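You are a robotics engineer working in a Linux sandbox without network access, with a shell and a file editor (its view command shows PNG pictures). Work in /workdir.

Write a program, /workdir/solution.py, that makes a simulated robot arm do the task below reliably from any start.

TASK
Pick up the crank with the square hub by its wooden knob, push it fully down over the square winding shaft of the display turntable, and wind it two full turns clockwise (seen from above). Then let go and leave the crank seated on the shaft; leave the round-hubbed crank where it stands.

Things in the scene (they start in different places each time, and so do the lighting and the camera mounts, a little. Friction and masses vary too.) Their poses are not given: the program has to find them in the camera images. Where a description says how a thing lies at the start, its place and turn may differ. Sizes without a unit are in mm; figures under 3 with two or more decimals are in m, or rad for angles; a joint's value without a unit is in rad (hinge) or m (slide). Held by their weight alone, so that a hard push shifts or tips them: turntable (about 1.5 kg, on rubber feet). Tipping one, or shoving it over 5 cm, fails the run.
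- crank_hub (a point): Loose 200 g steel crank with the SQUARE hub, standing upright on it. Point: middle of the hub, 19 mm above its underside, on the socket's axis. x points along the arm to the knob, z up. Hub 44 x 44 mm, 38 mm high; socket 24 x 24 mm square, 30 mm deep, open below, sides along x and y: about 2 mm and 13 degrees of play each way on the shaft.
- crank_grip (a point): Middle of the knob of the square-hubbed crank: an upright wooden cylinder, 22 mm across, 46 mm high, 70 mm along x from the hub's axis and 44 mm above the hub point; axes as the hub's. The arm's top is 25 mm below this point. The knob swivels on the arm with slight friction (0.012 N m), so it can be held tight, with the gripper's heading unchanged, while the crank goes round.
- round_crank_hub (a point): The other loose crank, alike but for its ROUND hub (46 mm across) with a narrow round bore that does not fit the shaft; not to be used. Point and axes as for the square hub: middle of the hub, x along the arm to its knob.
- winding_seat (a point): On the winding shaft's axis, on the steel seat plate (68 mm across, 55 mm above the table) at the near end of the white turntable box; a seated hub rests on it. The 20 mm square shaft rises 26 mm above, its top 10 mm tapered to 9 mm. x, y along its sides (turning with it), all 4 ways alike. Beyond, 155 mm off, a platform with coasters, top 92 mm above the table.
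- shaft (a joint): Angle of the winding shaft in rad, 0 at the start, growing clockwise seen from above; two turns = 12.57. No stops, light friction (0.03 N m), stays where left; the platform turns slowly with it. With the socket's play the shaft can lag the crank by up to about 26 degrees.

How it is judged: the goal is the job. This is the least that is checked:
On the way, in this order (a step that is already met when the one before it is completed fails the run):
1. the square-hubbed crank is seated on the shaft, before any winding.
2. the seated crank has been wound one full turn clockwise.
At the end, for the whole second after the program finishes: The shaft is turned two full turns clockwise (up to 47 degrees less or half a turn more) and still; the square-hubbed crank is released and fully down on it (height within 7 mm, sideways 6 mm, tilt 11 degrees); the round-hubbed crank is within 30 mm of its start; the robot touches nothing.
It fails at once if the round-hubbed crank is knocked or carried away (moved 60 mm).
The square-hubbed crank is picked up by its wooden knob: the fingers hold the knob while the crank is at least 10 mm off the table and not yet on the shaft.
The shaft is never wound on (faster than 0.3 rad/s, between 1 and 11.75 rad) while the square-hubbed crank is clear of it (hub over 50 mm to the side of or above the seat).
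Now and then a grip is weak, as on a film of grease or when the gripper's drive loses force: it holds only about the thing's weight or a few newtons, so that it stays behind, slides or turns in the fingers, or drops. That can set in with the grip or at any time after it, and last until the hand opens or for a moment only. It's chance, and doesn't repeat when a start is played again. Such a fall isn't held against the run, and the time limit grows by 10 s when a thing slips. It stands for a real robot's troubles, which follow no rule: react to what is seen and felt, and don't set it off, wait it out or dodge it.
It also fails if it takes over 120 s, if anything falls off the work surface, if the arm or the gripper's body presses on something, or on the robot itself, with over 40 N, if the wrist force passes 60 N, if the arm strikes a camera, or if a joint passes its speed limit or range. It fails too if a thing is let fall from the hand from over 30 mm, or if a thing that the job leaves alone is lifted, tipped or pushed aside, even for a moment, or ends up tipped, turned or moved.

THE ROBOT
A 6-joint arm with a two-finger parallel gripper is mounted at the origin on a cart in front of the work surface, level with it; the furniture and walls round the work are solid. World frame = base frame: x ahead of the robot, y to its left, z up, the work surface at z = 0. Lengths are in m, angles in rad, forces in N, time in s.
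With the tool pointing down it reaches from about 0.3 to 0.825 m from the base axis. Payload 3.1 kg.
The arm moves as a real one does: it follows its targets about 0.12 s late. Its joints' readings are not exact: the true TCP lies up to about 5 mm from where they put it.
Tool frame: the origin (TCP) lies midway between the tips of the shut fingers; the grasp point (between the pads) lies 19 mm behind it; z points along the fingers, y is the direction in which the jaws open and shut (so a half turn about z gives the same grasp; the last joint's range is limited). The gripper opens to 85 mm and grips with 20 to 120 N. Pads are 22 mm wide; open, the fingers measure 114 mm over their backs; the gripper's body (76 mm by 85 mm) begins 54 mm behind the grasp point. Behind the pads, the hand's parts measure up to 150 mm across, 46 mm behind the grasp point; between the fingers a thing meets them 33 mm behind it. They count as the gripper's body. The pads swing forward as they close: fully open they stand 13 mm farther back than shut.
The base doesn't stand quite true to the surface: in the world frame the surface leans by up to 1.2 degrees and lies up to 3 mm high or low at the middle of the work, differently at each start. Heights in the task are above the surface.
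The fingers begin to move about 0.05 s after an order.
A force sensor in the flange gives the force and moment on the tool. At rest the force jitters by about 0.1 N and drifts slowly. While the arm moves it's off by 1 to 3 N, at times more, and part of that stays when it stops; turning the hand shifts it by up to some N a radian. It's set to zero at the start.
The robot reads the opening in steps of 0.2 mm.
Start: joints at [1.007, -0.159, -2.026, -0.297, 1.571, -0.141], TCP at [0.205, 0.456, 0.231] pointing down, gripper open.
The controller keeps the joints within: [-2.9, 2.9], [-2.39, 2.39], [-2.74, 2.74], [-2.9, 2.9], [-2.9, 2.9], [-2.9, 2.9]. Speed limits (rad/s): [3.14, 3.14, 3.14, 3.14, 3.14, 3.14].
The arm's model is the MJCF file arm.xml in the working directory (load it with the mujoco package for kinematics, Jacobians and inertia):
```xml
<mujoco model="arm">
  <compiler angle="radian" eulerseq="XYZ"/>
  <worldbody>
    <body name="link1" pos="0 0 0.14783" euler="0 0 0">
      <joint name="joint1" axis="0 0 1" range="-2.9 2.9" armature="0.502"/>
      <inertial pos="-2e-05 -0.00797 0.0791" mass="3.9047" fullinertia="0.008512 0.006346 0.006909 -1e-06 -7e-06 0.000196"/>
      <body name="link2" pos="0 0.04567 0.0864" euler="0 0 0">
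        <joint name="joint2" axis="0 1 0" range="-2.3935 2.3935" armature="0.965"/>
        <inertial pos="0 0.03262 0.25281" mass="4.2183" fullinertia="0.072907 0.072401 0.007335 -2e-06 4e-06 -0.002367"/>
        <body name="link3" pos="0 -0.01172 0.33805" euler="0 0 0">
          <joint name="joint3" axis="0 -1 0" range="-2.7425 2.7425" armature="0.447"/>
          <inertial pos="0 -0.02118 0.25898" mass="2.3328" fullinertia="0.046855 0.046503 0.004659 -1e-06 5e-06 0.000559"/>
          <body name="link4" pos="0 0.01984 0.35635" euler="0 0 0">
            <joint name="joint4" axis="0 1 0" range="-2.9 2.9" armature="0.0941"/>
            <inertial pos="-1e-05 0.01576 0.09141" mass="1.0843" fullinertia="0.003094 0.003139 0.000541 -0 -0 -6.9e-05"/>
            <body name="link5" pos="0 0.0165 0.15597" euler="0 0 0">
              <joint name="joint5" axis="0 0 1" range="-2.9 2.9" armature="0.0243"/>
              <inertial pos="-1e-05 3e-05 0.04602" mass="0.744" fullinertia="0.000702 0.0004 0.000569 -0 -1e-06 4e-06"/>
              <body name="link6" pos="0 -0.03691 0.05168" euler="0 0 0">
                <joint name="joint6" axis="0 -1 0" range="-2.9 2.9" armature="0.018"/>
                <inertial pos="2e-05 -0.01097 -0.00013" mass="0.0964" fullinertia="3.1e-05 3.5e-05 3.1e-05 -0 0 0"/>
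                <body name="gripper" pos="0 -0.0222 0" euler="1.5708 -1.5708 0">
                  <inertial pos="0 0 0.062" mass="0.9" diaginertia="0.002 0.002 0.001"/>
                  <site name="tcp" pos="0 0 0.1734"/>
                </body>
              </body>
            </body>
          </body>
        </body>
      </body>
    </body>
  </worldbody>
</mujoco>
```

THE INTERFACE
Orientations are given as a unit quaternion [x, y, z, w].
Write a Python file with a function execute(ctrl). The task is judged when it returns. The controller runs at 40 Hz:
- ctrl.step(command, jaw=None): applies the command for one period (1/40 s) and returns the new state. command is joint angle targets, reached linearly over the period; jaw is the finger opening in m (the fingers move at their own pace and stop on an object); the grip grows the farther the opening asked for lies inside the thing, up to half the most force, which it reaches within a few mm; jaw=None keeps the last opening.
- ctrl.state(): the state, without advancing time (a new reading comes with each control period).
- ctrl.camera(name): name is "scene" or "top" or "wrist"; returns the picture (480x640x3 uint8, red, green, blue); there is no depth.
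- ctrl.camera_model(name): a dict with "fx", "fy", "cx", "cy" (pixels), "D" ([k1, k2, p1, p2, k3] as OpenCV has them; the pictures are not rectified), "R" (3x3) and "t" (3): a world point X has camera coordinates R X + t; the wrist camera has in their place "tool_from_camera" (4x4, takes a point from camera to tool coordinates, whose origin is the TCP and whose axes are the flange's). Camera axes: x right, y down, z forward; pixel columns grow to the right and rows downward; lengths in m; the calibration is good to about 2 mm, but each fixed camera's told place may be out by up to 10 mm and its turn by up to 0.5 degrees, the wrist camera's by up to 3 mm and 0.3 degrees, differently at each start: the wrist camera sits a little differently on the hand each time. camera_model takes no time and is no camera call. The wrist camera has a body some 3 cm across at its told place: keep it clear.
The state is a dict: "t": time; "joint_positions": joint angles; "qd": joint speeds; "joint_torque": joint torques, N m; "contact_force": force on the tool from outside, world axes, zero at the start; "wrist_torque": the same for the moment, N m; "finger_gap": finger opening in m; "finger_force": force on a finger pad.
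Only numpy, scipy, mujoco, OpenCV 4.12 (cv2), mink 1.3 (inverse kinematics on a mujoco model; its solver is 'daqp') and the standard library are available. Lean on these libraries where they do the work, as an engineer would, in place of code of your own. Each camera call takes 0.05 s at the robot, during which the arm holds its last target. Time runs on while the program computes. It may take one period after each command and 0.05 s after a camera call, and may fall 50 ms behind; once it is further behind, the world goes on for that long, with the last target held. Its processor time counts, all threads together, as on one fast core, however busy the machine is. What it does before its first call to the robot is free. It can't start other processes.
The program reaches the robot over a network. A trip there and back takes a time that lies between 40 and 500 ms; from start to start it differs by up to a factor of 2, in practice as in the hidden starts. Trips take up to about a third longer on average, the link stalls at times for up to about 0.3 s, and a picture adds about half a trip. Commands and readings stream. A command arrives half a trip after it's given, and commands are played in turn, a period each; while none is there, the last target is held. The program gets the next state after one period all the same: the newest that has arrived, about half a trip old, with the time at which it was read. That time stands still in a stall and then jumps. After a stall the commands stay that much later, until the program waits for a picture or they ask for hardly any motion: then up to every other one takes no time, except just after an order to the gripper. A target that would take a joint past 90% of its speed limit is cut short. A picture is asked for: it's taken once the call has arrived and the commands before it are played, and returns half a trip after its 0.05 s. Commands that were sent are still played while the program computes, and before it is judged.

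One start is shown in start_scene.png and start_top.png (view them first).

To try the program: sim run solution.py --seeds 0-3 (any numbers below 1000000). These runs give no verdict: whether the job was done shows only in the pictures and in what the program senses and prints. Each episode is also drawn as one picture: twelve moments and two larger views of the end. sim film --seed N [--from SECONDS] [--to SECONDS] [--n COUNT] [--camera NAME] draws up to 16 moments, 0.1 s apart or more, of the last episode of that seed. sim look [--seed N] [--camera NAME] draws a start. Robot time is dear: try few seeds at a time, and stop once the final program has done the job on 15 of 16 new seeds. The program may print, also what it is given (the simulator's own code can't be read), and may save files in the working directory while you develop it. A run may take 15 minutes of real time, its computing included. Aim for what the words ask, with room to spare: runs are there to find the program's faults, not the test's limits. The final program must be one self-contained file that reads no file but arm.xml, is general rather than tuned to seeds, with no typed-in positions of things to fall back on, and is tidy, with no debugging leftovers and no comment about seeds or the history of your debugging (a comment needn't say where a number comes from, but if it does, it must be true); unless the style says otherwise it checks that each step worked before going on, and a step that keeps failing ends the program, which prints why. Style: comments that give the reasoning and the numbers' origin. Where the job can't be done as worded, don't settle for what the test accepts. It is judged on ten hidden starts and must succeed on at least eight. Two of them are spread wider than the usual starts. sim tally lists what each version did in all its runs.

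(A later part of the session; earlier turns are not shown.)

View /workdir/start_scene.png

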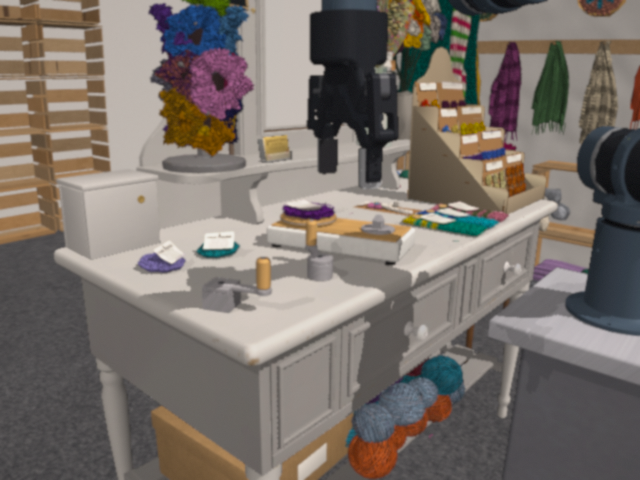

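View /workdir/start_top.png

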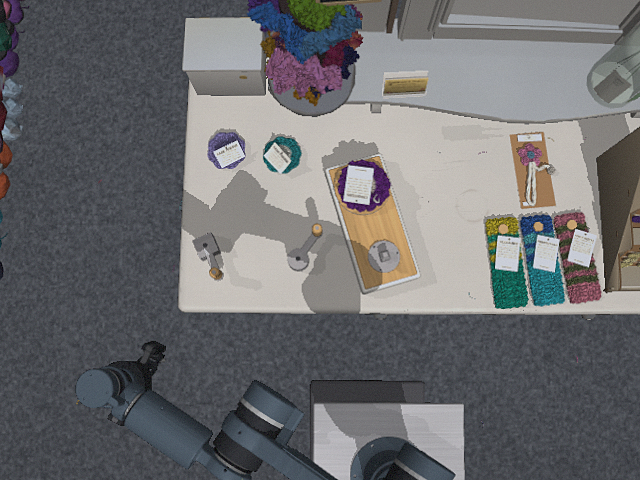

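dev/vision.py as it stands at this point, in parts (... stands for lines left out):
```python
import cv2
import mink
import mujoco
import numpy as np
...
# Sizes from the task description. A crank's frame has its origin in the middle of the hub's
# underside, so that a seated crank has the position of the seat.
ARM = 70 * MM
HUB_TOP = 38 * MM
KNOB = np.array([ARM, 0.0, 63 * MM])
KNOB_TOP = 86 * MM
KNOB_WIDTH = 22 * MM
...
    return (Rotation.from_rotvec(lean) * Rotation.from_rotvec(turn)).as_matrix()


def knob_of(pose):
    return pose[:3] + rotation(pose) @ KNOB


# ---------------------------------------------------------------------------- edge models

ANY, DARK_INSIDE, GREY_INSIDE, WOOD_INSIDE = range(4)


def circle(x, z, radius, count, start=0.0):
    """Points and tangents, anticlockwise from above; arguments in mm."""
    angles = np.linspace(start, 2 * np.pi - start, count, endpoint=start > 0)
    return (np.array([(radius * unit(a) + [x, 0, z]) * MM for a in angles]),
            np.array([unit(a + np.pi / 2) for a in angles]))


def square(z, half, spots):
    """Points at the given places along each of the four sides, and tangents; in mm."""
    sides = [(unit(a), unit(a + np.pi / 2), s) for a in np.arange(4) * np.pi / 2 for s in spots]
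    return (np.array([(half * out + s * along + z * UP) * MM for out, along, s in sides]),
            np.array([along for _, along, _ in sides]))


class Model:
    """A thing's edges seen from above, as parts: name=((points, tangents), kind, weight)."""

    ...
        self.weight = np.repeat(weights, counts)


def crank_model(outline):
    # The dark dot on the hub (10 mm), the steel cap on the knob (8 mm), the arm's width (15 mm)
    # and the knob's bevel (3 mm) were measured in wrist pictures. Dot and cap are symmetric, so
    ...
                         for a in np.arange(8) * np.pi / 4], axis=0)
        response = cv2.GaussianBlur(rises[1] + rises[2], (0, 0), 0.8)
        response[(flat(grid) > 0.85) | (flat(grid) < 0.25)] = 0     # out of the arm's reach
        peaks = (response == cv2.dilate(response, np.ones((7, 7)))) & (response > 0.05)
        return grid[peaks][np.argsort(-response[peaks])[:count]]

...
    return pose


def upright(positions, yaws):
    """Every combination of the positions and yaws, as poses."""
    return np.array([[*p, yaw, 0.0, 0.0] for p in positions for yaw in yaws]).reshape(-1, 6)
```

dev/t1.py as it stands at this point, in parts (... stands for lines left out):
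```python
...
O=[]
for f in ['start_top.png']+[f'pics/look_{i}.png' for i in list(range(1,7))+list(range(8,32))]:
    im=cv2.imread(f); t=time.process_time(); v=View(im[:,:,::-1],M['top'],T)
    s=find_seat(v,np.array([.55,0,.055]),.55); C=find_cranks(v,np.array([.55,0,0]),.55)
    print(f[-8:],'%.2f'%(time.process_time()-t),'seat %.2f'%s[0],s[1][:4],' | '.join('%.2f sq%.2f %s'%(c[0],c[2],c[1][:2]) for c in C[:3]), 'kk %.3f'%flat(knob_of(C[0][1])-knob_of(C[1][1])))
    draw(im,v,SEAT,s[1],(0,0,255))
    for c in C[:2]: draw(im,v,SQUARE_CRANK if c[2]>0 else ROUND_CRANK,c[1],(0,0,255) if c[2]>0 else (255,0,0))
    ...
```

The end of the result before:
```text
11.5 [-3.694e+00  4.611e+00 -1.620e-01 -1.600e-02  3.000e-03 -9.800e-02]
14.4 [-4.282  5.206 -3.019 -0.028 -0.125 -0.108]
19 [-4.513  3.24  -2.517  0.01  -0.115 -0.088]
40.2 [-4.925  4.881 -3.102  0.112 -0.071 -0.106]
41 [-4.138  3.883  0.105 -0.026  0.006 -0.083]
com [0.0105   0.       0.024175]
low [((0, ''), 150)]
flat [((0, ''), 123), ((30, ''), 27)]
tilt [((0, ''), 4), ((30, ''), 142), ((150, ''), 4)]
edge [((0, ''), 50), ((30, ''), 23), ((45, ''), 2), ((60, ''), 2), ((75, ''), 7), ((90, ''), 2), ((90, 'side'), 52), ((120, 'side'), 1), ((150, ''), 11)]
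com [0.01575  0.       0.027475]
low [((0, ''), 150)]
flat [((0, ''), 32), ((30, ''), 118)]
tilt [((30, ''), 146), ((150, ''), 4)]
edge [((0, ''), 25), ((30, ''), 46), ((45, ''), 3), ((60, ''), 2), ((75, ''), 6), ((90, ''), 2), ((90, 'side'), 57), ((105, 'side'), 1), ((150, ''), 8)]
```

```bash
cd /workdir; python - <<'E'
s=open('dev/vision.py').read()
s=s.replace('''def knob_of(pose):
    return pose[:3] + rotation(pose) @ KNOB
''','''def knob_of(pose):
    return pose[..., :3] + rotation(pose) @ KNOB


def lean_of(pose):
    return np.linalg.norm(pose[4:])


def poses_about(places, point, yaws, pitches=(0.0,)):
    """All poses that put the thing's own point at one of the places, with one of the yaws, and
    with its x axis dipping by one of the pitches."""
    turns = np.array([[0, 0, 0, yaw, *(pitch * unit(yaw + np.pi / 2))[:2]]
                      for yaw in yaws for pitch in pitches])
    turns[:, :3] = -rotation(turns) @ point
    return (np.pad(places, [(0, 0), (0, 3)])[:, None] + turns).reshape(-1, 6)


def lattice(centre, *offsets):
    """The centre plus every combination of the x, y and z offsets, which are in mm."""
    return centre + np.stack(np.meshgrid(*offsets), -1).reshape(-1, 3) * MM
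''')
a=s.index('def crank_model'); b=s.index('# ----',a)
s=s[:a]+'''# The dark dot on the hub (10 mm), the steel cap on the knob (8 mm), the arm's width (15 mm) and
# the bevels were measured in wrist pictures. Dot and cap are symmetric, so blur does not shift
# them: they weigh most in a fit. The knob's rim helps to find a crank, but the fingers hide it.
DOT = np.array([0.0, 0.0, 40 * MM])
KNOB_EDGES = dict(cap=(circle(70, 88, 4, 16), GREY_INSIDE, 1.0),
                  rim=(circle(70, 84, 11, 12), WOOD_INSIDE, 0.0))
CRANK_EDGES = dict(KNOB_EDGES, dot=(circle(0, 40, 5, 16), DARK_INSIDE, 1.0),
                   arm=(lines([(27, -7.5, 38), (52, -7.5, 38)], [(52, 7.5, 38), (27, 7.5, 38)]),
                        ANY, 0.4))
KNOB_ONLY = Model(**KNOB_EDGES)
SQUARE_CRANK = Model(hub=(square(38, 21.6, (-19, -16, -13, -10, 10, 13, 16, 19)), ANY, 0.5),
                     **CRANK_EDGES)
ROUND_CRANK = Model(hub=(circle(0, 38, 22.6, 32, start=0.45), ANY, 0.5), **CRANK_EDGES)
PLATE_EDGE = (circle(0, 0, 34, 40), GREY_INSIDE, 1.0)
PLATE = Model(plate=PLATE_EDGE)
SEAT = Model(plate=PLATE_EDGE,
             shaft=(square(16, 10, (-8, -5, -2, 2, 5, 8)), ANY, 0.6),
             tip=(square(26, 4.5, (-2.5, 0, 2.5)), ANY, 0.6))


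'''+s[b:]
s=s.replace('''class Model:''','''def lines(*ends):
    """Six points on each line between two ends, and tangents; in mm."""
    along = [np.subtract(b, a) / np.linalg.norm(np.subtract(b, a)) for a, b in ends]
    return np.vstack([np.linspace(a, b, 6) for a, b in ends]) * MM, np.repeat(along, 6, axis=0)


class Model:''')
a=s.index('def upright(')
s=s[:a]+'''def best_of(model, view, poses, count):
    return poses[np.argsort(-view.match(model, poses))[:count]]


def best_fit(model, view, poses, **slack):
    """(match, pose) for the best of the guesses, once fitted."""
    fitted = [fit(model, view, pose, **slack) for pose in best_of(model, view, poses, 2)]
    return max(((view.match(model, pose)[0], pose) for pose in fitted), key=lambda f: f[0])


def find_seat(view, near, span):
    """(match, pose) of the seat, which is a grey disc in the turntable's wooden deck."""
    spots = view.spots(WOOD, near, span, 28 * MM, 40 * MM, 6)
    return best_fit(SEAT, view, poses_about(spots, np.zeros(3), np.radians(range(0, 90, 6))))


Sighting = namedtuple("Sighting", "match pose squareness")


def find_cranks(view, near, span, pitches=(0.0,)):
    """Sightings of cranks on ground at the height of near, best first. Each dark dot is tried as
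    a hub, with the knob in every direction. Squareness is negative for a round hub."""
    shapes = SQUARE_CRANK, ROUND_CRANK
    dots = view.spots(BRIGHTNESS, near + DOT, span, 0.0, 9 * MM, 40)
    poses = poses_about(dots, DOT, np.radians(range(0, 360, 3)), pitches)
    guesses = best_of(KNOB_ONLY, view, poses, 300)
    scores = np.maximum(*(view.match(model, guesses) for model in shapes))
    sightings = []
    for _ in range(3):
        guess = guesses[scores.argmax()]
        scores[flat(guesses - guess) < 25 * MM] = -1
        match, pose = max((best_fit(model, view, guess[None], lean_slack=0.015 + lean_of(guess) / 4)
                           for model in shapes), key=lambda f: f[0])
        square_hub, round_hub = (view.match(model, pose, "hub")[0] for model in shapes)
        sightings.append(Sighting(match, pose, square_hub - round_hub))
    return sorted(sightings, key=lambda sighting: -sighting.match)
'''
s=s.replace("import cv2\n","from collections import namedtuple\n\nimport cv2\n",1)
s=s.replace("ANY, DARK_INSIDE,","BRIGHTNESS, WOOD = range(2)     # a view's channels\nANY, DARK_INSIDE,",1)
s=s.replace("HUB_TOP = 38 * MM\n","HUB_HEIGHT = 38 * MM\nHUB_WIDTH = 44 * MM\n")
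s=s.replace("& (response > 0.05)","")
a=s.index('def fit(');b=s.index('def best_of')
s=s[:a]+'''def fit(model, view, pose, height_slack=5 * MM, lean_slack=0.015):
    """Pull the model onto the nearest edges. Height and lean show only weakly from above, so
    they are tied to the first guess with the given standard deviations."""
    guess, slack = pose, np.array([0.05, 0.05, height_slack, 1.0, lean_slack, lean_slack])
    for reach in (4.0, 2.5, 1.5):   # pixels searched to either side
        offsets = np.arange(-reach, reach + 0.01, 0.25)[:, None]
        pixels, normals = view.outline(model, pose[None])
        strength, agreement = view.edges(model, pixels + offsets[..., None] * normals, normals)
        best = (strength * np.exp(-0.5 * (offsets / reach) ** 2)).argmax(0)
        trust = np.maximum(agreement[best, np.arange(len(best))], 0) ** 2 * model.weight
        edges = pixels[0] + offsets[best] * normals[0]

        def residuals(p):
            shown = view.project(model.points @ rotation(p).T + p[:3])
            misses = ((shown - edges) * normals[0]).sum(1) * trust
            return np.r_[0.6 * np.arctan(misses / 0.6), (p - guess) / slack]    # caps outliers

        pose = least_squares(residuals, pose, method="lm", x_scale=[MM] * 3 + [0.02] * 3,
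                             max_nfev=40).x
    return pose


'''+s[b:]
open('dev/vision.py','w').write(s)

s=open('dev/robot.py').read()
a=s.index('    def step(');b=s.index('    def move_to_height')
s=s[:a]+'''    def step(self, position=None):
        """One period toward the given position, or holding the last target."""
        if position is not None:
            self.position = position
            down = np.column_stack([unit(self.heading), unit(self.heading - np.pi / 2), -UP])
            turn = Rotation.from_rotvec(np.r_[self.lean, 0.0]).as_matrix() @ down
            self.task.set_target(mink.SE3.from_rotation_and_translation(
                mink.SO3.from_matrix(turn), position))
            self.arm.update(self.joints)
            for _ in range(3):
                change = mink.solve_ik(self.arm, [self.task], 1.0, "daqp", 1e-6)
                self.arm.integrate_inplace(change, 1.0)
            self.joints = self.arm.q.copy()
        self.state = self.ctrl.step(self.joints, self.jaw)

    def move(self, position, heading=None, lean=None, speed=0.3, turn_rate=1.4, stop=None):
        """Ease to the target at the given mean rates. True if stop() cut the move short."""
        start = np.r_[self.position, self.heading, self.lean]
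        change = np.r_[position, self.heading if heading is None else heading,
                       self.lean if lean is None else lean] - start
        duration = max(np.linalg.norm(change[:3]) / speed, abs(change[3]) / turn_rate,
                       2 * lean_of(change) / turn_rate, 0.05)
        # The root keeps short moves as gentle as those that take a second.
        steps = int(np.ceil(max(duration, np.sqrt(duration)) / self.PERIOD))
        for share in (1 - np.cos(np.pi * np.arange(1, steps + 1) / steps)) / 2:
            target = start + share * change
            self.heading, self.lean = target[3], target[4:]
            self.step(target[:3])
            if stop and stop():
                return True
        return False

'''+s[b:]
s=s.replace("        self.jaw = None\n","        self.lean = np.zeros(2)\n        self.jaw = None\n")
s=s.replace('"""Straight moves of the downward tool, given by TCP position and heading (of tool x)."""','"""Straight moves, given by the TCP\'s position, the heading of tool x and a lean from the\n    vertical. The attributes of those names hold the last target, not the delayed readings."""')
a=s.index('    def lower(');b=s.index('    def set_jaw')
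s=s[:a]+'''    def press_down(self, expected):
        """Lower the held crank until it meets something, expected at that TCP height. Gives the
        height at which it did, or None. The arm runs on for about half a second, at some 5 N a
        millimetre (both from trial runs): hence 10 mm/s, and 4 mm/s for the last stretch."""
        zero, heights = self.tare(), []

        def pushed():
            # The force is noisy while moving, so a light push must also show in the moment.
            change = self.load() - zero
            if change[2] > 8 or (change[2] > 4 and flat(change[3:]) > 0.2):
                heights.append(self.tool()[2, 3])
            else:
                heights.clear()
            return len(heights) >= 3

        while not pushed():
            if self.position[2] < expected - 6 * MM:
                if self.settle(pushed):
                    break
                return None
            speed = 10 * MM if self.position[2] > expected + 5 * MM else 4 * MM
            self.step(self.position - speed * self.PERIOD * UP)
        self.move_to_height(heights[0])
        return heights[0]

'''+s[b:]
a=s.index('# The TCP goes 16')
s=s[:a]+'''# The TCP goes 16 mm below the knob's middle: the pads then cover most of the knob, while their
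# tips stay 9 mm above the crank's arm.
GRIP_DEPTH = 16 * MM
GRIP_HEIGHT = KNOB[2] - GRIP_DEPTH      # of the TCP above the hub's underside
OPEN = 46 * MM      # 12 mm to spare on each side of the knob, yet slim beside the other crank
SHUT = 12 * MM      # far enough inside the knob for the full grip; an empty hand shows at once
TRAVEL_HEIGHT = SEAT_HEIGHT + KNOB_TOP + 30 * MM    # empty fingers clear even a seated crank
CARRY_HEIGHT = KNOB_TOP + 18 * MM       # a carried hub clears the other crank and the platform
FLOAT = 2.5 * MM    # eases the hub off the plate, as a table leaning 1.2 degrees is 1.5 mm higher
                    # at one side of the knob's circle
PLAY = np.radians(13)
TURNS = 4 * np.pi
OVERWIND = np.radians(10)   # so that errors of measurement cannot leave the shaft short
WIND_RATE = 0.9             # rad/s; the arm then keeps to the circle about as well as the play asks
UPRIGHT = np.radians(5)     # a crank leaning less than this counts as standing
FALLEN_PITCHES = np.radians([0, 13, 26, 39])    # resting on the end of its arm, it dips about 26
GOOD_MATCH = 0.6            # in trial pictures true fits reached about 0.8, false ones 0.5
ATTEMPTS = 7


class Job:
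    def __init__(self, ctrl):
        self.robot = Robot(ctrl)
        self.home = self.robot.position, self.robot.heading
        self.seat = None        # pose; its yaw is the shaft's, followed through all turns
        self.start_yaw = None   # the shaft's yaw before winding
        self.crank = None       # pose of the square-hubbed crank, as last seen or expected
        self.other = None       # pose of the round-hubbed crank
        self.platform_side = None   # direction from the seat along the turntable
        self.top_error = None   # to be added to poses from the top camera
        self.taken_from = None  # TCP position and heading for putting a lifted crank back
        self.blocked = []       # headings at which the fingers did not get down to the knob

    def say(self, text):
        print(f"{self.robot.state['t']:5.1f} s  {text}")

    def run(self):
        self.survey()
        self.calibrate_on_seat()
        for attempt in range(ATTEMPTS + 1):
            self.find_crank()
            seated = self.is_seated()
            if seated:
                self.follow_shaft()
                wound = self.start_yaw - self.seat[3]
                self.say(f"crank stands on the shaft, wound {np.degrees(wound):.0f} degrees")
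                if wound > TURNS - OVERWIND:
                    return
            if attempt == ATTEMPTS:
                raise Failure(f"no success in {ATTEMPTS} attempts")
            try:
                self.grasp()
                if not seated:
                    self.carry()
                    self.insert()
                self.wind()
            except Setback as setback:
                self.say(f"setback: {setback}")
            self.let_go()

    # ---- finding things

    def survey(self):
        view = self.robot.look_from_top()
        match, self.seat = find_seat(view, WORK_CENTRE + SEAT_HEIGHT * UP, WORK_SPAN)
        cranks = find_cranks(view, WORK_CENTRE, WORK_SPAN)[:2]
        self.say(f"DBG top {match:.2f} {self.seat} {cranks}")
        if min(match, cranks[0].match) < 0.45:
            raise Failure("the top camera does not show the turntable and a crank")
        self.other, self.crank = (c.pose for c in sorted(cranks, key=lambda c: c.squareness))
        # 75 mm from the shaft, only the side toward the platform is still wooden deck.
        directions = np.array([unit(a) for a in np.radians(range(0, 360, 5))])
        pixels = view.project(self.seat[:3] + 0.075 * directions[None])
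        self.platform_side = unit(bearing(view.sample(view.channels, pixels)[0, :, WOOD] @ directions))

    def travel(self, position, heading):
        """Move the empty hand, above everything on the table."""
        robot = self.robot
        if robot.position[2] < TRAVEL_HEIGHT - MM:
            robot.move_to_height(TRAVEL_HEIGHT, speed=0.15)
        robot.move(np.r_[position[:2], max(position[2], TRAVEL_HEIGHT)], heading, lean=[0, 0])

    def see_seat(self):
        for _ in range(3):
            match, pose = find_seat(self.robot.look(), self.seat[:3], 0.07)
            self.say(f"DBG seat {match:.2f} {pose}")
            if match > GOOD_MATCH:
                return pose
            self.robot.move(self.robot.position + 15 * MM * UP)     # shifts the hand's shadow
        raise Failure("the wrist camera does not see the winding seat")

    def calibrate_on_seat(self):
        """Measure the seat twice, with the hand turned half round in between. The wrist camera's
        mounting error turns with it: the mean is the seat, half the difference the error."""
        robot, rough = self.robot, self.seat
        heading = bearing(rough) + np.pi / 2
        self.travel(rough[:3], heading)
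        robot.move_to_height(SEAT_HEIGHT + 0.08)
        first = self.see_seat()
        robot.move(robot.position, heading - np.pi)
        second = self.see_seat()
        error = (second - first)[:3] / 2 * [1, 1, 0]
        robot.tool_from_camera[:3, 3] -= robot.tool()[:3, :3].T @ error
        second[3] = first[3] + wrap(second[3] - first[3], np.pi / 2)
        self.seat = (first + second) / 2
        self.start_yaw = self.seat[3]
        self.top_error = (self.seat - rough) * [1, 1, 0, 0, 0, 0]
        self.crank, self.other = self.crank + self.top_error, self.other + self.top_error
        self.say(f"DBG camera error {error} top error {self.top_error[:2]} side {self.platform_side}")

    def track_seat(self, view):
        """With the hub over it, half of the plate's rim still shows: enough to follow a turntable
        that has been nudged, and to measure hub and seat in one and the same picture."""
        if flat(self.crank - self.seat) < 0.05:
            steps = range(-24, 25, 2)
            guesses = poses_about(lattice(self.seat[:3], steps, steps, [0]), np.zeros(3), [0.0])
            match, pose = best_fit(PLATE, view, guesses, height_slack=0.1 * MM, lean_slack=0.002)
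            self.say(f"DBG plate {match:.2f} {(pose - self.seat)[:3] * 1e3}")
            if match > 0.35:
                self.seat[:2] = pose[:2]

    def adopt(self, pose):
        """Take a measured crank pose, keeping count of whole turns."""
        pose[3] = self.crank[3] + wrap(pose[3] - self.crank[3])
        self.crank = pose

    def sightings(self, view, near, span):
        """Cranks standing or leaning on the table, the turntable's deck or the shaft's tip."""
        found = [sighting for ground in (0.0, SEAT_HEIGHT / 2, SEAT_HEIGHT, SEAT_HEIGHT + SHAFT_LENGTH)
                 for sighting in find_cranks(view, np.r_[near[:2], ground], span, FALLEN_PITCHES)]
        return sorted(found, key=lambda sighting: -sighting.match)

    def see_crank(self):
        """Look for the square hub with the wrist camera: where it should be, then all around."""
        view = self.robot.look()
        expected = self.crank[:3]
        for search in (lambda: find_cranks(view, expected, 0.06, [lean_of(self.crank)]),
                       lambda: self.sightings(view, expected, 0.18)):
            for match, pose, squareness in search():
                self.say(f"DBG crank {match:.2f} {pose} {squareness:.2f}")
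                if match > GOOD_MATCH and squareness < -0.15:
                    self.other = pose
                elif match > GOOD_MATCH and squareness > 0.15:
                    self.adopt(pose)
                    self.track_seat(view)
                    return True
        return False

    def find_crank(self):
        robot = self.robot
        robot.jaw = OPEN
        for _ in range(3):
            self.travel(knob_of(self.crank) * [1, 1, 0], self.grasp_heading())
            if self.see_crank():
                return
            self.say("no square hub here; looking from the top")
            self.travel(*self.home)
            for match, pose, _ in self.sightings(robot.look_from_top(), WORK_CENTRE, WORK_SPAN):
                if match > 0.45 and flat(pose + self.top_error - self.other) > 30 * MM:
                    self.adopt(pose + self.top_error)
                    break
            else:
                break
        raise Failure("the square-hubbed crank is not to be seen in a pose that can be grasped")

    def is_seated(self):
        return (flat(self.crank - self.seat) < 6 * MM and lean_of(self.crank) < UPRIGHT
                and abs(self.crank[2] - self.seat[2]) < 5 * MM)

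    def follow_shaft(self):
        """The hub hides the shaft, but drags it along once the play is taken up."""
        if self.engaged:
            self.seat[3] = np.clip(self.seat[3], self.crank[3] - PLAY, self.crank[3] + PLAY)
        else:   # count the crank's yaw from the side of the shaft that it sits on
            lead = self.crank[3] - self.seat[3]
            side = lead - wrap(lead, np.pi / 2)
            self.seat[3] += side
            self.start_yaw += side
            self.engaged = True

    # ---- handling

    def grasp_heading(self):
        """The jaws should close along the crank's arm: the hub's weight then bears on the pads'
        faces and not on their friction. A leaning crank is taken across, so that neither finger
        meets the table. Between these two, the camera sees the hub."""
        knob = knob_of(self.crank)
        best_side = np.pi / 2 if lean_of(self.crank) < 2 * UPRIGHT else 0.0
        # Upright cylinders (middle, radius, top); four of them cover the turntable's box.
        obstacles = [(knob_of(self.other), KNOB_WIDTH / 2, KNOB_TOP),
                     (self.other[:3], HUB_WIDTH / 2, HUB_HEIGHT)]
        obstacles += [(self.seat[:3] + along * self.platform_side, 0.06, SEAT_HEIGHT)
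                      for along in np.linspace(0, 0.155, 4)]

        def crowding(heading):
            axes = np.array([unit(heading), unit(heading + np.pi / 2)])
            fingers = [15 * MM, OPEN / 2 + 22 * MM]     # half sizes, with their links
            gaps = [flat(np.maximum(np.abs(axes @ (middle - knob)) - fingers, 0)) - radius
                    for middle, radius, top in obstacles if top > knob[2] - GRIP_DEPTH - 5 * MM]
            return max(12 * MM - min(gaps, default=1.0), 0)

        def cost(heading):
            hub_side = abs(wrap(self.crank[3] + np.pi - heading))
            camera_reach = flat(knob + 0.08 * unit(heading))
            return (abs(hub_side - best_side) + 10 * max(hub_side - 1.65, 0)
                    + 150 * crowding(heading)
                    + 10 * max(camera_reach - 0.66, 0)      # furniture stands behind the work
                    + sum(abs(wrap(heading - h, np.pi)) < 0.6 for h in self.blocked)
                    + 0.05 * abs(heading - self.robot.heading))

        return min(bearing(knob) + np.linspace(-2.7, 2.7, 217), key=cost)

    def holding(self):
        return abs(self.robot.state["finger_gap"] - KNOB_WIDTH) < 4 * MM

    def gripping_firmly(self):
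        return self.holding() and self.robot.state["finger_force"] > 20     # of about 60 N

    def grasp(self):
        robot = self.robot
        seated = self.is_seated()

        def grip_point(back):
            return knob_of(self.crank) + rotation(self.crank)[:, 2] * (back - GRIP_DEPTH)

        def lean():
            return self.crank[4:] * (lean_of(self.crank) > UPRIGHT)

        # A last look from close by, with the fingertips 20 mm short of the knob's top.
        heading = self.grasp_heading()
        if flat(grip_point(0.06) - robot.position) > 0.04 or abs(heading - robot.heading) > 0.5:
            self.travel(grip_point(0.06), heading)
        robot.move(grip_point(0.06), heading, lean(), speed=0.15)
        if not self.see_crank() or np.linalg.norm(grip_point(0.06) - robot.position) > 20 * MM:
            raise Setback("the crank is not where it seemed to be")
        robot.move(grip_point(0.05), lean=lean(), speed=0.1)
        zero = robot.load()

        def hit():
            return np.linalg.norm((robot.load() - zero)[:3]) > 10

        if robot.move(grip_point(0.0), speed=0.015 if lean().any() else 0.05, stop=hit):
            self.blocked.append(heading)
            robot.move(grip_point(0.05), speed=0.1)
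            raise Setback("the fingers hit something on the way down")
        robot.set_jaw(SHUT)
        self.say(f"DBG grasped {robot.state['finger_gap']} {robot.state['finger_force']} h {heading}")
        if not self.gripping_firmly():
            raise Setback("no firm grip on the knob")
        if seated:
            robot.move(robot.position + FLOAT * UP)
        else:
            ground = self.crank[2] - HUB_WIDTH / 2 * np.sin(lean_of(self.crank))
            self.taken_from = np.r_[robot.position[:2], ground + GRIP_HEIGHT], heading
            self.engaged = False

    def check_hold(self):
        """Measure the crank in the hand, where it may have swivelled or slid. Gives the hub's
        offset from the TCP."""
        view = self.robot.look()
        tcp = self.robot.tool()[:3, 3]
        knobs = lattice(tcp + GRIP_DEPTH * UP, [-4, 0, 4], [-4, 0, 4], range(-15, 4, 3))
        yaws = self.crank[3] + np.radians(range(-36, 37, 2))
        match, pose = best_fit(SQUARE_CRANK, view, poses_about(knobs, KNOB, yaws))
        self.say(f"DBG hold {match:.2f} {pose} knob-tcp {(knob_of(pose) - tcp) * 1e3} ff {self.robot.state['finger_force']:.0f}")
        if match < GOOD_MATCH or lean_of(pose) > UPRIGHT or not self.holding():
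            raise Setback("the crank has slipped in the fingers")
        self.adopt(pose)
        self.track_seat(view)
        return pose[:3] - tcp

    def carry_to(self, position, heading=None, speed=0.15):
        """Gently, since only 0.012 N m of friction keeps the crank from swivelling."""
        robot = self.robot
        start_heading = robot.heading
        lost = robot.move(position, heading, speed=speed, turn_rate=0.8,
                          stop=lambda: not self.holding())
        self.crank[3] += robot.heading - start_heading
        self.crank[:2] = (robot.tool()[:3, 3] - ARM * unit(self.crank[3]))[:2]
        if lost:
            raise Setback("the crank has left the fingers")

    def over_shaft(self, offset, height):
        """TCP position and heading that put the hub at that height, square with the shaft. Of the
        shaft's four sides, the nearest for which joint 6 has room all round the circle."""
        robot = self.robot
        least = wrap(self.seat[3] - self.crank[3], np.pi / 2)
        turn = min((t for t in least + np.pi / 2 * np.arange(-1, 2)
                    if abs(robot.heading + t - bearing(self.seat)) < 2.5), key=abs)
        offset = Rotation.from_rotvec(turn * UP).apply(offset)
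        return np.r_[self.seat[:2], height] - offset, robot.heading + turn

    def carry(self):
        """Prove the grip just off the ground, where a fall is harmless; then go to the shaft."""
        robot = self.robot
        self.carry_to(self.taken_from[0] + 15 * MM * UP, speed=0.04)
        if robot.lean.any():
            robot.move(robot.position, lean=[0, 0], turn_rate=0.8)
        offset = self.check_hold()
        if abs(offset[2] + GRIP_HEIGHT) > 5 * MM or not self.gripping_firmly():
            raise Setback("the grip is too weak to lift the crank")
        position, heading = self.over_shaft(offset, CARRY_HEIGHT)
        self.carry_to(np.r_[robot.position[:2], max(position[2], robot.position[2])], speed=0.12)
        self.carry_to(position, heading)

    def line_up(self):
        """Hover over the shaft until a picture shows the hub well within what the taper (7 mm)
        and the play (13 degrees) will take in; the rest of the error is moved out unseen."""
        for _ in range(4):
            offset = self.check_hold()
            close = (flat(self.crank - self.seat) < 4 * MM
                     and abs(wrap(self.seat[3] - self.crank[3], np.pi / 2)) < PLAY / 3)
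            hover = self.seat[2] + SHAFT_LENGTH + (6 if close else 15) * MM
            self.carry_to(*self.over_shaft(offset, hover), speed=0.05)
            if close:
                return offset
        raise Setback("cannot line the hub up with the shaft")

    def insert(self):
        robot = self.robot
        for _ in range(3):
            seated_height = self.seat[2] - self.line_up()[2]
            hover = robot.position
            touch = robot.press_down(seated_height)
            self.say(f"DBG touch {touch} expected {seated_height}")
            if touch is None or touch < seated_height + 5 * MM:
                self.taken_from = None      # over the shaft: letting go here is safe
                self.crank[:3] = self.seat[:3]
                if touch is None:
                    raise Setback("felt no seat, so the knob has slid in the fingers")
                robot.move_to_height(touch + FLOAT)
                return
            self.say(f"the hub stuck {(touch - seated_height) / MM:.0f} mm above the seat")
            self.carry_to(hover + 8 * MM * UP, speed=0.04)
        raise Setback("the hub does not go down over the shaft")

    def wind(self):
        """Lead the knob round the shaft with the hand's heading unchanged."""
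        robot = self.robot
        offset = self.check_hold()
        # A knob that leans in the hand would make the hub rise and fall as it goes round.
        if not self.is_seated() or lean_of(self.crank - self.seat) > np.radians(2.5):
            raise Setback("the crank does not sit true in the hand and on the seat")
        self.follow_shaft()
        self.say("crank seated; winding")
        tcp_to_knob = offset + knob_of(self.crank) - self.crank[:3]
        centre = np.r_[(self.seat[:3] - tcp_to_knob)[:2], robot.position[2]]
        first = self.crank[3] + wrap(bearing(robot.position - centre) - self.crank[3])
        last = self.start_yaw - TURNS - OVERWIND - PLAY
        misfit = flat(robot.position - centre) - ARM
        self.say(f"DBG centre {centre} misfit {misfit}")
        angle, rate, strain = first, 0.0, 0.0

        def trouble():
            nonlocal strain
            # The moment is the cleanest sign of side force: 1.6 N m is about 10 N at the knob,
            # near what slides the turntable. It is smoothed over 0.4 s.
            strain += (flat(robot.load()[3:]) - strain) * robot.PERIOD / 0.4
            if not self.gripping_firmly() or strain > 1.6:
                return True
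            self.crank[3] = angle + wrap(bearing(robot.tool()[:3, 3] - centre) - angle)
            return False

        while angle > last and not trouble():
            # Speeds up and brakes at 1.5 rad/s^2.
            rate = min(rate + 1.5 * robot.PERIOD, WIND_RATE, np.sqrt(3 * (angle - last)) + 0.02)
            angle -= rate * robot.PERIOD
            robot.step(centre + (ARM + misfit * np.exp(2 * (angle - first))) * unit(angle))
        if angle > last or robot.settle(trouble):
            raise Setback("the crank binds" if self.gripping_firmly() else "lost grip in winding")
        robot.press_down(robot.position[2] - FLOAT)

    def let_go(self):
        """Open the hand; a crank that still hangs in it is first put back where it was taken."""
        robot = self.robot
        if self.taken_from is not None and self.holding():
            position, heading = self.taken_from
            try:
                if flat(position - robot.position) > 5 * MM:
                    # A slipped crank hangs lower, by as much as the 40 mm of knob on the pads.
                    high = CARRY_HEIGHT + GRIP_HEIGHT + 25 * MM
                    self.carry_to(np.r_[robot.position[:2], high], speed=0.1)
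                    self.carry_to(np.r_[position[:2], high], heading)
                self.carry_to(np.minimum(position + 45 * MM * UP, [1, 1, robot.position[2]]), speed=0.1)
                robot.press_down(position[2])
                self.crank[2] = position[2] - GRIP_HEIGHT
            except Setback as setback:
                self.say(f"setback: {setback}")
        self.taken_from = None
        robot.set_jaw(OPEN)
        if robot.lean.any():
            robot.move(robot.position - 0.05 * robot.tool()[:3, 2], speed=0.1)


def execute(ctrl):
    np.set_printoptions(precision=4, suppress=True, linewidth=250)  # DBG
    job = Job(ctrl)
    try:
        job.run()
        job.say("done")
    except Failure as failure:
        job.say(f"giving up: {failure}")
'''
a=s.index('def twist_ok');b=s.index('# ----',a)
s=s[:a]+s[b:]
s=s.replace("        self.crank = None   ","        self.engaged = False    # whether the crank's yaw has been matched to the shaft's\n        self.crank = None   ")
s=s.replace("ATTEMPTS = 7\n","ATTEMPTS = 7\nWORK_CENTRE, WORK_SPAN = np.array([0.55, 0.0, 0.0]), 0.55   # a square over the arm's reach ahead\n")
open('dev/robot.py','w').write(s)

s=open('dev/t1.py').read()
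s=s[:s.index('V=[View')].replace("np.array([.55,0,0]),.55)","np.array([.55,0.,0]),.55)").replace("print(f[-8:],","print(f[-6:],").replace("s[1][:4],","").replace("%.2f sq%.2f %s'%(c[0],c[2],c[1][:2])","%.2f sq%.2f'%(c[0],c[2])")
open('dev/t1.py','w').write(s)
E
sh dev/mk.sh; python dev/t1.py; (time sim run dev/recorded.py --seeds 10-13) 2>&1
```

```text
op.png 3.01 seat 0.80 0.85 sq-0.55 | 0.75 sq0.08 | 0.50 sq-0.30 kk 0.224
_1.png 0.77 seat 0.82 0.85 sq-0.64 | 0.85 sq0.23 | 0.38 sq-0.19 kk 0.248
_2.png 0.79 seat 0.73 0.86 sq-0.53 | 0.79 sq0.20 | 0.44 sq-0.33 kk 0.214
_3.png 1.70 seat 0.87 0.72 sq0.21 | 0.71 sq-0.37 | 0.45 sq-0.22 kk 0.078
_4.png 0.91 seat 0.88 0.86 sq-0.51 | 0.83 sq0.15 | 0.49 sq0.15 kk 0.085
_5.png 0.61 seat 0.84 0.82 sq0.26 | 0.78 sq-0.59 | 0.42 sq0.13 kk 0.119
_6.png 1.04 seat 0.80 0.72 sq0.14 | 0.58 sq-0.04 | 0.44 sq-0.29 kk 0.077
_8.png 1.15 seat 0.78 0.84 sq-0.50 | 0.82 sq0.11 | 0.43 sq0.10 kk 0.157
_9.png 0.94 seat 0.70 0.80 sq0.13 | 0.77 sq-0.54 | 0.42 sq-0.32 kk 0.281
10.png 0.90 seat 0.89 0.75 sq-0.42 | 0.68 sq0.00 | 0.46 sq0.12 kk 0.052
11.png 0.53 seat 0.85 0.84 sq-0.59 | 0.77 sq0.24 | 0.43 sq-0.29 kk 0.137
12.png 0.65 seat 0.80 0.82 sq0.24 | 0.81 sq-0.53 | 0.43 sq0.15 kk 0.115
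13.png 0.71 seat 0.82 0.80 sq0.06 | 0.72 sq-0.29 | 0.44 sq-0.52 kk 0.137
14.png 0.69 seat 0.84 0.79 sq-0.47 | 0.75 sq0.04 | 0.45 sq-0.28 kk 0.229
15.png 0.58 seat 0.84 0.89 sq-0.66 | 0.81 sq0.13 | 0.46 sq-0.26 kk 0.137
16.png 0.74 seat 0.84 0.90 sq-0.64 | 0.83 sq0.17 | 0.44 sq0.01 kk 0.207
17.png 0.68 seat 0.86 0.84 sq-0.52 | 0.77 sq0.26 | 0.44 sq0.08 kk 0.085
18.png 0.68 seat 0.66 0.82 sq-0.61 | 0.80 sq0.22 | 0.45 sq-0.22 kk 0.152
19.png 0.54 seat 0.77 0.88 sq-0.59 | 0.77 sq0.18 | 0.45 sq0.04 kk 0.170
20.png 0.71 seat 0.85 0.83 sq0.13 | 0.80 sq-0.49 | 0.39 sq-0.21 kk 0.224
21.png 0.84 seat 0.70 0.82 sq0.15 | 0.79 sq-0.37 | 0.50 sq-0.27 kk 0.254
22.png 0.59 seat 0.81 0.73 sq0.09 | 0.62 sq-0.13 | 0.48 sq0.16 kk 0.186
23.png 0.74 seat 0.74 0.81 sq-0.47 | 0.76 sq0.07 | 0.46 sq-0.33 kk 0.158
24.png 0.56 seat 0.82 0.92 sq-0.62 | 0.83 sq0.20 | 0.43 sq0.03 kk 0.148
25.png 0.75 seat 0.77 0.85 sq0.20 | 0.80 sq-0.57 | 0.50 sq0.18 kk 0.281
26.png 0.64 seat 0.78 0.80 sq-0.58 | 0.77 sq0.13 | 0.44 sq0.16 kk 0.301
27.png 0.68 seat 0.88 0.90 sq-0.67 | 0.79 sq0.17 | 0.45 sq-0.23 kk 0.216
28.png 0.55 seat 0.80 0.84 sq0.31 | 0.75 sq-0.49 | 0.45 sq-0.01 kk 0.198
29.png 0.52 seat 0.76 0.79 sq-0.44 | 0.79 sq0.10 | 0.36 sq-0.17 kk 0.070
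30.png 0.51 seat 0.82 0.77 sq0.25 | 0.76 sq-0.31 | 0.45 sq-0.25 kk 0.161
31.png 0.74 seat 0.74 0.84 sq-0.57 | 0.82 sq0.27 | 0.44 sq0.09 kk 0.270
seed 10: ran (48.27 s, 2.06 s of it while the program computed)
  peaks (forces smoothed over 0.04 s; joint_speed as a share of its limit): {'wrist_N': 9.03, 'joint_speed': 0.7}
  printed:
      0.0 s  DBG top 0.78 [ 0.4842 -0.0775  0.0547 -0.1196  0.0008  0.0001] [Sighting(match=np.float64(0.8639749785263146), pose=array([0.4845, 0.3612, 0.0001, 0.2121, 0.    , 0.0006]), squareness=np.float64(-0.573265859448395)), Sighting(match=np.float64(0.8152973543439462), pose=array([0.4087, 0.3313, 0.0008, 5.1027, 0.0055, 0.0029]), squareness=np.float64(0.13998203182623448))]
      4.1 s  DBG seat 0.93 [ 0.4857 -0.0847  0.054   1.3752  0.0063  0.003 ]
      7.1 s  DBG seat 0.90 [ 0.4927 -0.0835  0.054   1.3473 -0.0019  0.0002]
      7.1 s  DBG camera error [0.0035 0.0006 0.    ] top error [ 0.005  -0.0066] side [ 0.983  -0.1839  0.    ]
      9.9 s  DBG crank 0.87 [0.4143 0.3261 0.0046 5.1036 0.0086 0.004 ] 0.50
     11.7 s  DBG crank 0.87 [0.4124 0.3273 0.0052 5.1085 0.0048 0.0063] 0.60
     14.0 s  DBG grasped 0.02046 58.73297128477134 h 0.3839156678901131
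     15.3 s  DBG hold 0.83 [ 0.4142  0.3266  0.0191  5.0843 -0.0086  0.0048] knob-tcp [ 0.442  -0.4632 15.8476] ff 59
     19.7 s  DBG hold 0.83 [ 0.4891 -0.0858  0.1042  4.4982 -0.0038  0.0084] knob-tcp [ 0.2038 -0.6588 16.036 ] ff 59
     19.7 s  DBG plate 0.62 [ 0.5962 -1.3837 -0.    ]
     25.1 s  DBG touch 0.10363298195065818 expected 0.10137523639981744
     26.1 s  DBG hold 0.88 [ 0.4891 -0.0855  0.0571  4.4887  0.0054  0.0118] knob-tcp [ 0.5781 -0.9502 16.5995] ff 60
     26.1 s  DBG plate 0.45 [-0.8557  0.0172 -0.    ]
     26.1 s  crank seated; winding
     26.1 s  DBG centre [ 0.4884 -0.0845  0.1061] misfit -0.00027873482840982955
     46.6 s  DBG crank 0.91 [ 0.4891 -0.0847  0.0554  4.1033  0.0042  0.003 ] 0.60
     46.6 s  DBG plate 0.50 [-0.0546  0.5084 -0.    ]
     46.6 s  crank stands on the shaft, wound 730 degrees
     46.6 s  done
    data/r_645059.pkl
seed 11: stopped at 11.55 s: the force at the wrist passed 60 N (11.55 s, 2.55 s of it while the program computed)
  peaks (forces smoothed over 0.04 s; joint_speed as a share of its limit): {'wrist_N': 63.71, 'joint_speed': 0.7}
  printed:
      0.0 s  DBG top 0.70 [ 0.4196 -0.0024  0.0551  1.1985 -0.0009 -0.    ] [Sighting(match=np.float64(0.7950155148470638), pose=array([ 0.5981,  0.1298, -0.0002,  0.1717, -0.    , -0.0006]), squareness=np.float64(0.11556342926249719)), Sighting(match=np.float64(0.7948168051624953), pose=array([ 0.4323,  0.3597, -0.0006,  0.1858,  0.0002, -0.0006]), squareness=np.float64(-0.542171229803674))]
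      5.3 s  DBG seat 0.89 [ 0.4357 -0.0053  0.053   1.277   0.0005 -0.0071]
      8.3 s  DBG seat 0.89 [ 0.4357 -0.0022  0.054   1.2976 -0.0093 -0.0052]
      8.3 s  DBG camera error [-0.      0.0015  0.    ] top error [ 0.016  -0.0014] side [ 0.9705 -0.241   0.    ]
     10.5 s  DBG crank 0.92 [ 0.6158  0.1282 -0.0015  0.1858  0.0002 -0.0057] 0.54
    data/r_645059.pkl
seed 12: ran (46.44 s, 2.06 s of it while the program computed)
  peaks (forces smoothed over 0.04 s; joint_speed as a share of its limit): {'wrist_N': 10.33, 'joint_speed': 0.7}
  printed:
      0.0 s  DBG top 0.88 [ 0.434   0.0519  0.0556  1.3386 -0.0021 -0.0017] [Sighting(match=np.float64(0.7854117553508705), pose=array([ 0.5913,  0.3168,  0.0001,  2.8154, -0.001 , -0.0039]), squareness=np.float64(0.16075059292685062)), Sighting(match=np.float64(0.7486298559121386), pose=array([ 0.409 ,  0.3755, -0.001 ,  6.2317,  0.0015, -0.0037]), squareness=np.float64(-0.33155212132465384))]
      3.5 s  DBG seat 0.96 [ 0.4362  0.0453  0.06    1.3618 -0.0005 -0.0099]
      6.4 s  DBG seat 0.93 [ 0.4395  0.0424  0.0595  1.3743 -0.0097 -0.0141]
      6.4 s  DBG camera error [ 0.0016 -0.0014 -0.    ] top error [ 0.0039 -0.0081] side [ 0.9832 -0.1825  0.    ]
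      9.2 s  DBG crank 0.78 [ 0.595   0.3118  0.0056  2.8267 -0.0022 -0.0106] 0.29
     10.9 s  DBG crank 0.76 [ 0.5943  0.3112  0.006   2.8277  0.0014 -0.0094] 0.27
     13.0 s  DBG grasped 0.020305 58.79849938501138 h -1.3862400810244302
     14.4 s  DBG hold 0.79 [0.5934 0.3126 0.0191 2.8403 0.0098 0.0021] knob-tcp [-0.2125 -0.0488 15.1797] ff 59
     18.2 s  DBG hold 0.83 [0.438  0.0441 0.1049 2.9527 0.0073 0.006 ] knob-tcp [-0.1931 -0.5736 15.9721] ff 59
     18.2 s  DBG plate 0.54 [ 0.1873 -0.4027 -0.    ]
     23.6 s  DBG touch 0.10924037933219488 expected 0.10729640478850375
     24.5 s  DBG hold 0.91 [0.437  0.0434 0.0631 2.9327 0.0073 0.0031] knob-tcp [-0.1998 -0.6166 16.0758] ff 59
     24.5 s  DBG plate 0.58 [0.4032 0.1823 0.004 ]
     24.5 s  crank seated; winding
     24.5 s  DBG centre [0.4387 0.0442 0.1117] misfit -0.00010612584149070903
     44.8 s  DBG crank 0.92 [ 0.4377  0.0448  0.062   2.5248 -0.0014 -0.0133] 0.55
     44.8 s  DBG plate 0.54 [0.4231 1.1583 0.0002]
     44.8 s  crank stands on the shaft, wound 731 degrees
     44.8 s  done
    data/r_645059.pkl
seed 13: ran (47.67 s, 2.58 s of it while the program computed)
  peaks (forces smoothed over 0.04 s; joint_speed as a share of its limit): {'wrist_N': 30.1, 'joint_speed': 0.7}
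  printed:
      0.0 s  DBG top 0.88 [ 0.4292 -0.0074  0.0551  1.3694 -0.0006 -0.0007] [Sighting(match=np.float64(0.8240678375293183), pose=array([0.4636, 0.377 , 0.0002, 6.205 , 0.0016, 0.002 ]), squareness=np.float64(-0.5960285545709366)), Sighting(match=np.float64(0.7368876147605691), pose=array([ 0.4967,  0.3014, -0.0001,  3.4919,  0.0005, -0.0002]), squareness=np.float64(0.25257052912957956))]
      4.1 s  DBG seat 0.74 [ 0.4246 -0.0128  0.0569  1.4238  0.0031 -0.004 ]
      7.1 s  DBG seat 0.76 [ 0.4236 -0.0149  0.0578 -0.1326 -0.0015 -0.0007]
      7.1 s  DBG camera error [-0.0005 -0.0011  0.    ] top error [-0.0051 -0.0065] side [ 0.9907 -0.1364  0.    ]
      9.3 s  DBG crank 0.90 [ 0.4928  0.2952  0.0039  3.4754  0.0048 -0.0044] 0.46
     11.1 s  DBG crank 0.84 [0.4905 0.2952 0.0041 3.4772 0.0044 0.0039] 0.44
     13.4 s  DBG grasped 0.02046 58.65734136197716 h -1.232207327017644
     14.8 s  DBG hold 0.78 [0.4894 0.2949 0.0187 3.4829 0.0044 0.0131] knob-tcp [ 0.0513 -0.4691 16.9683] ff 59
     18.5 s  DBG hold 0.79 [ 0.424  -0.0162  0.1043  2.9844  0.0124  0.0076] knob-tcp [-0.1834 -0.4051 16.9877] ff 59
     18.5 s  DBG plate 0.57 [ 0.0484  0.5258 -0.    ]
     24.5 s  DBG touch 0.10597183015411551 expected 0.10405208382605077
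     25.7 s  DBG hold 0.84 [ 0.4229 -0.0128  0.0603  2.9917  0.0109  0.0041] knob-tcp [-0.2146 -0.474  17.2351] ff 59
     25.7 s  DBG plate 0.49 [ 0.003  -0.6777  0.    ]
     25.7 s  crank seated; winding
     25.7 s  DBG centre [ 0.4243 -0.0135  0.1085] misfit -0.0004730288659471199
     45.8 s  DBG crank 0.90 [ 0.4251 -0.0131  0.0592  2.5731  0.0029  0.0001] 0.51
     45.8 s  DBG plate 0.51 [0.8422 0.9047 0.0015]
     45.8 s  crank stands on the shaft, wound 732 degrees
     45.8 s  done
    data/r_645059.pkl
seed 10 drawn, picture: /workdir/pics/film_7_10.png
seed 11 drawn, picture: /workdir/pics/film_7_11.png
seed 12 drawn, picture: /workdir/pics/film_7_12.png
seed 13 drawn, picture: /workdir/pics/film_7_13.png
4 run

real	3m0.569s
user	0m0.036s
sys	0m0.008s
```

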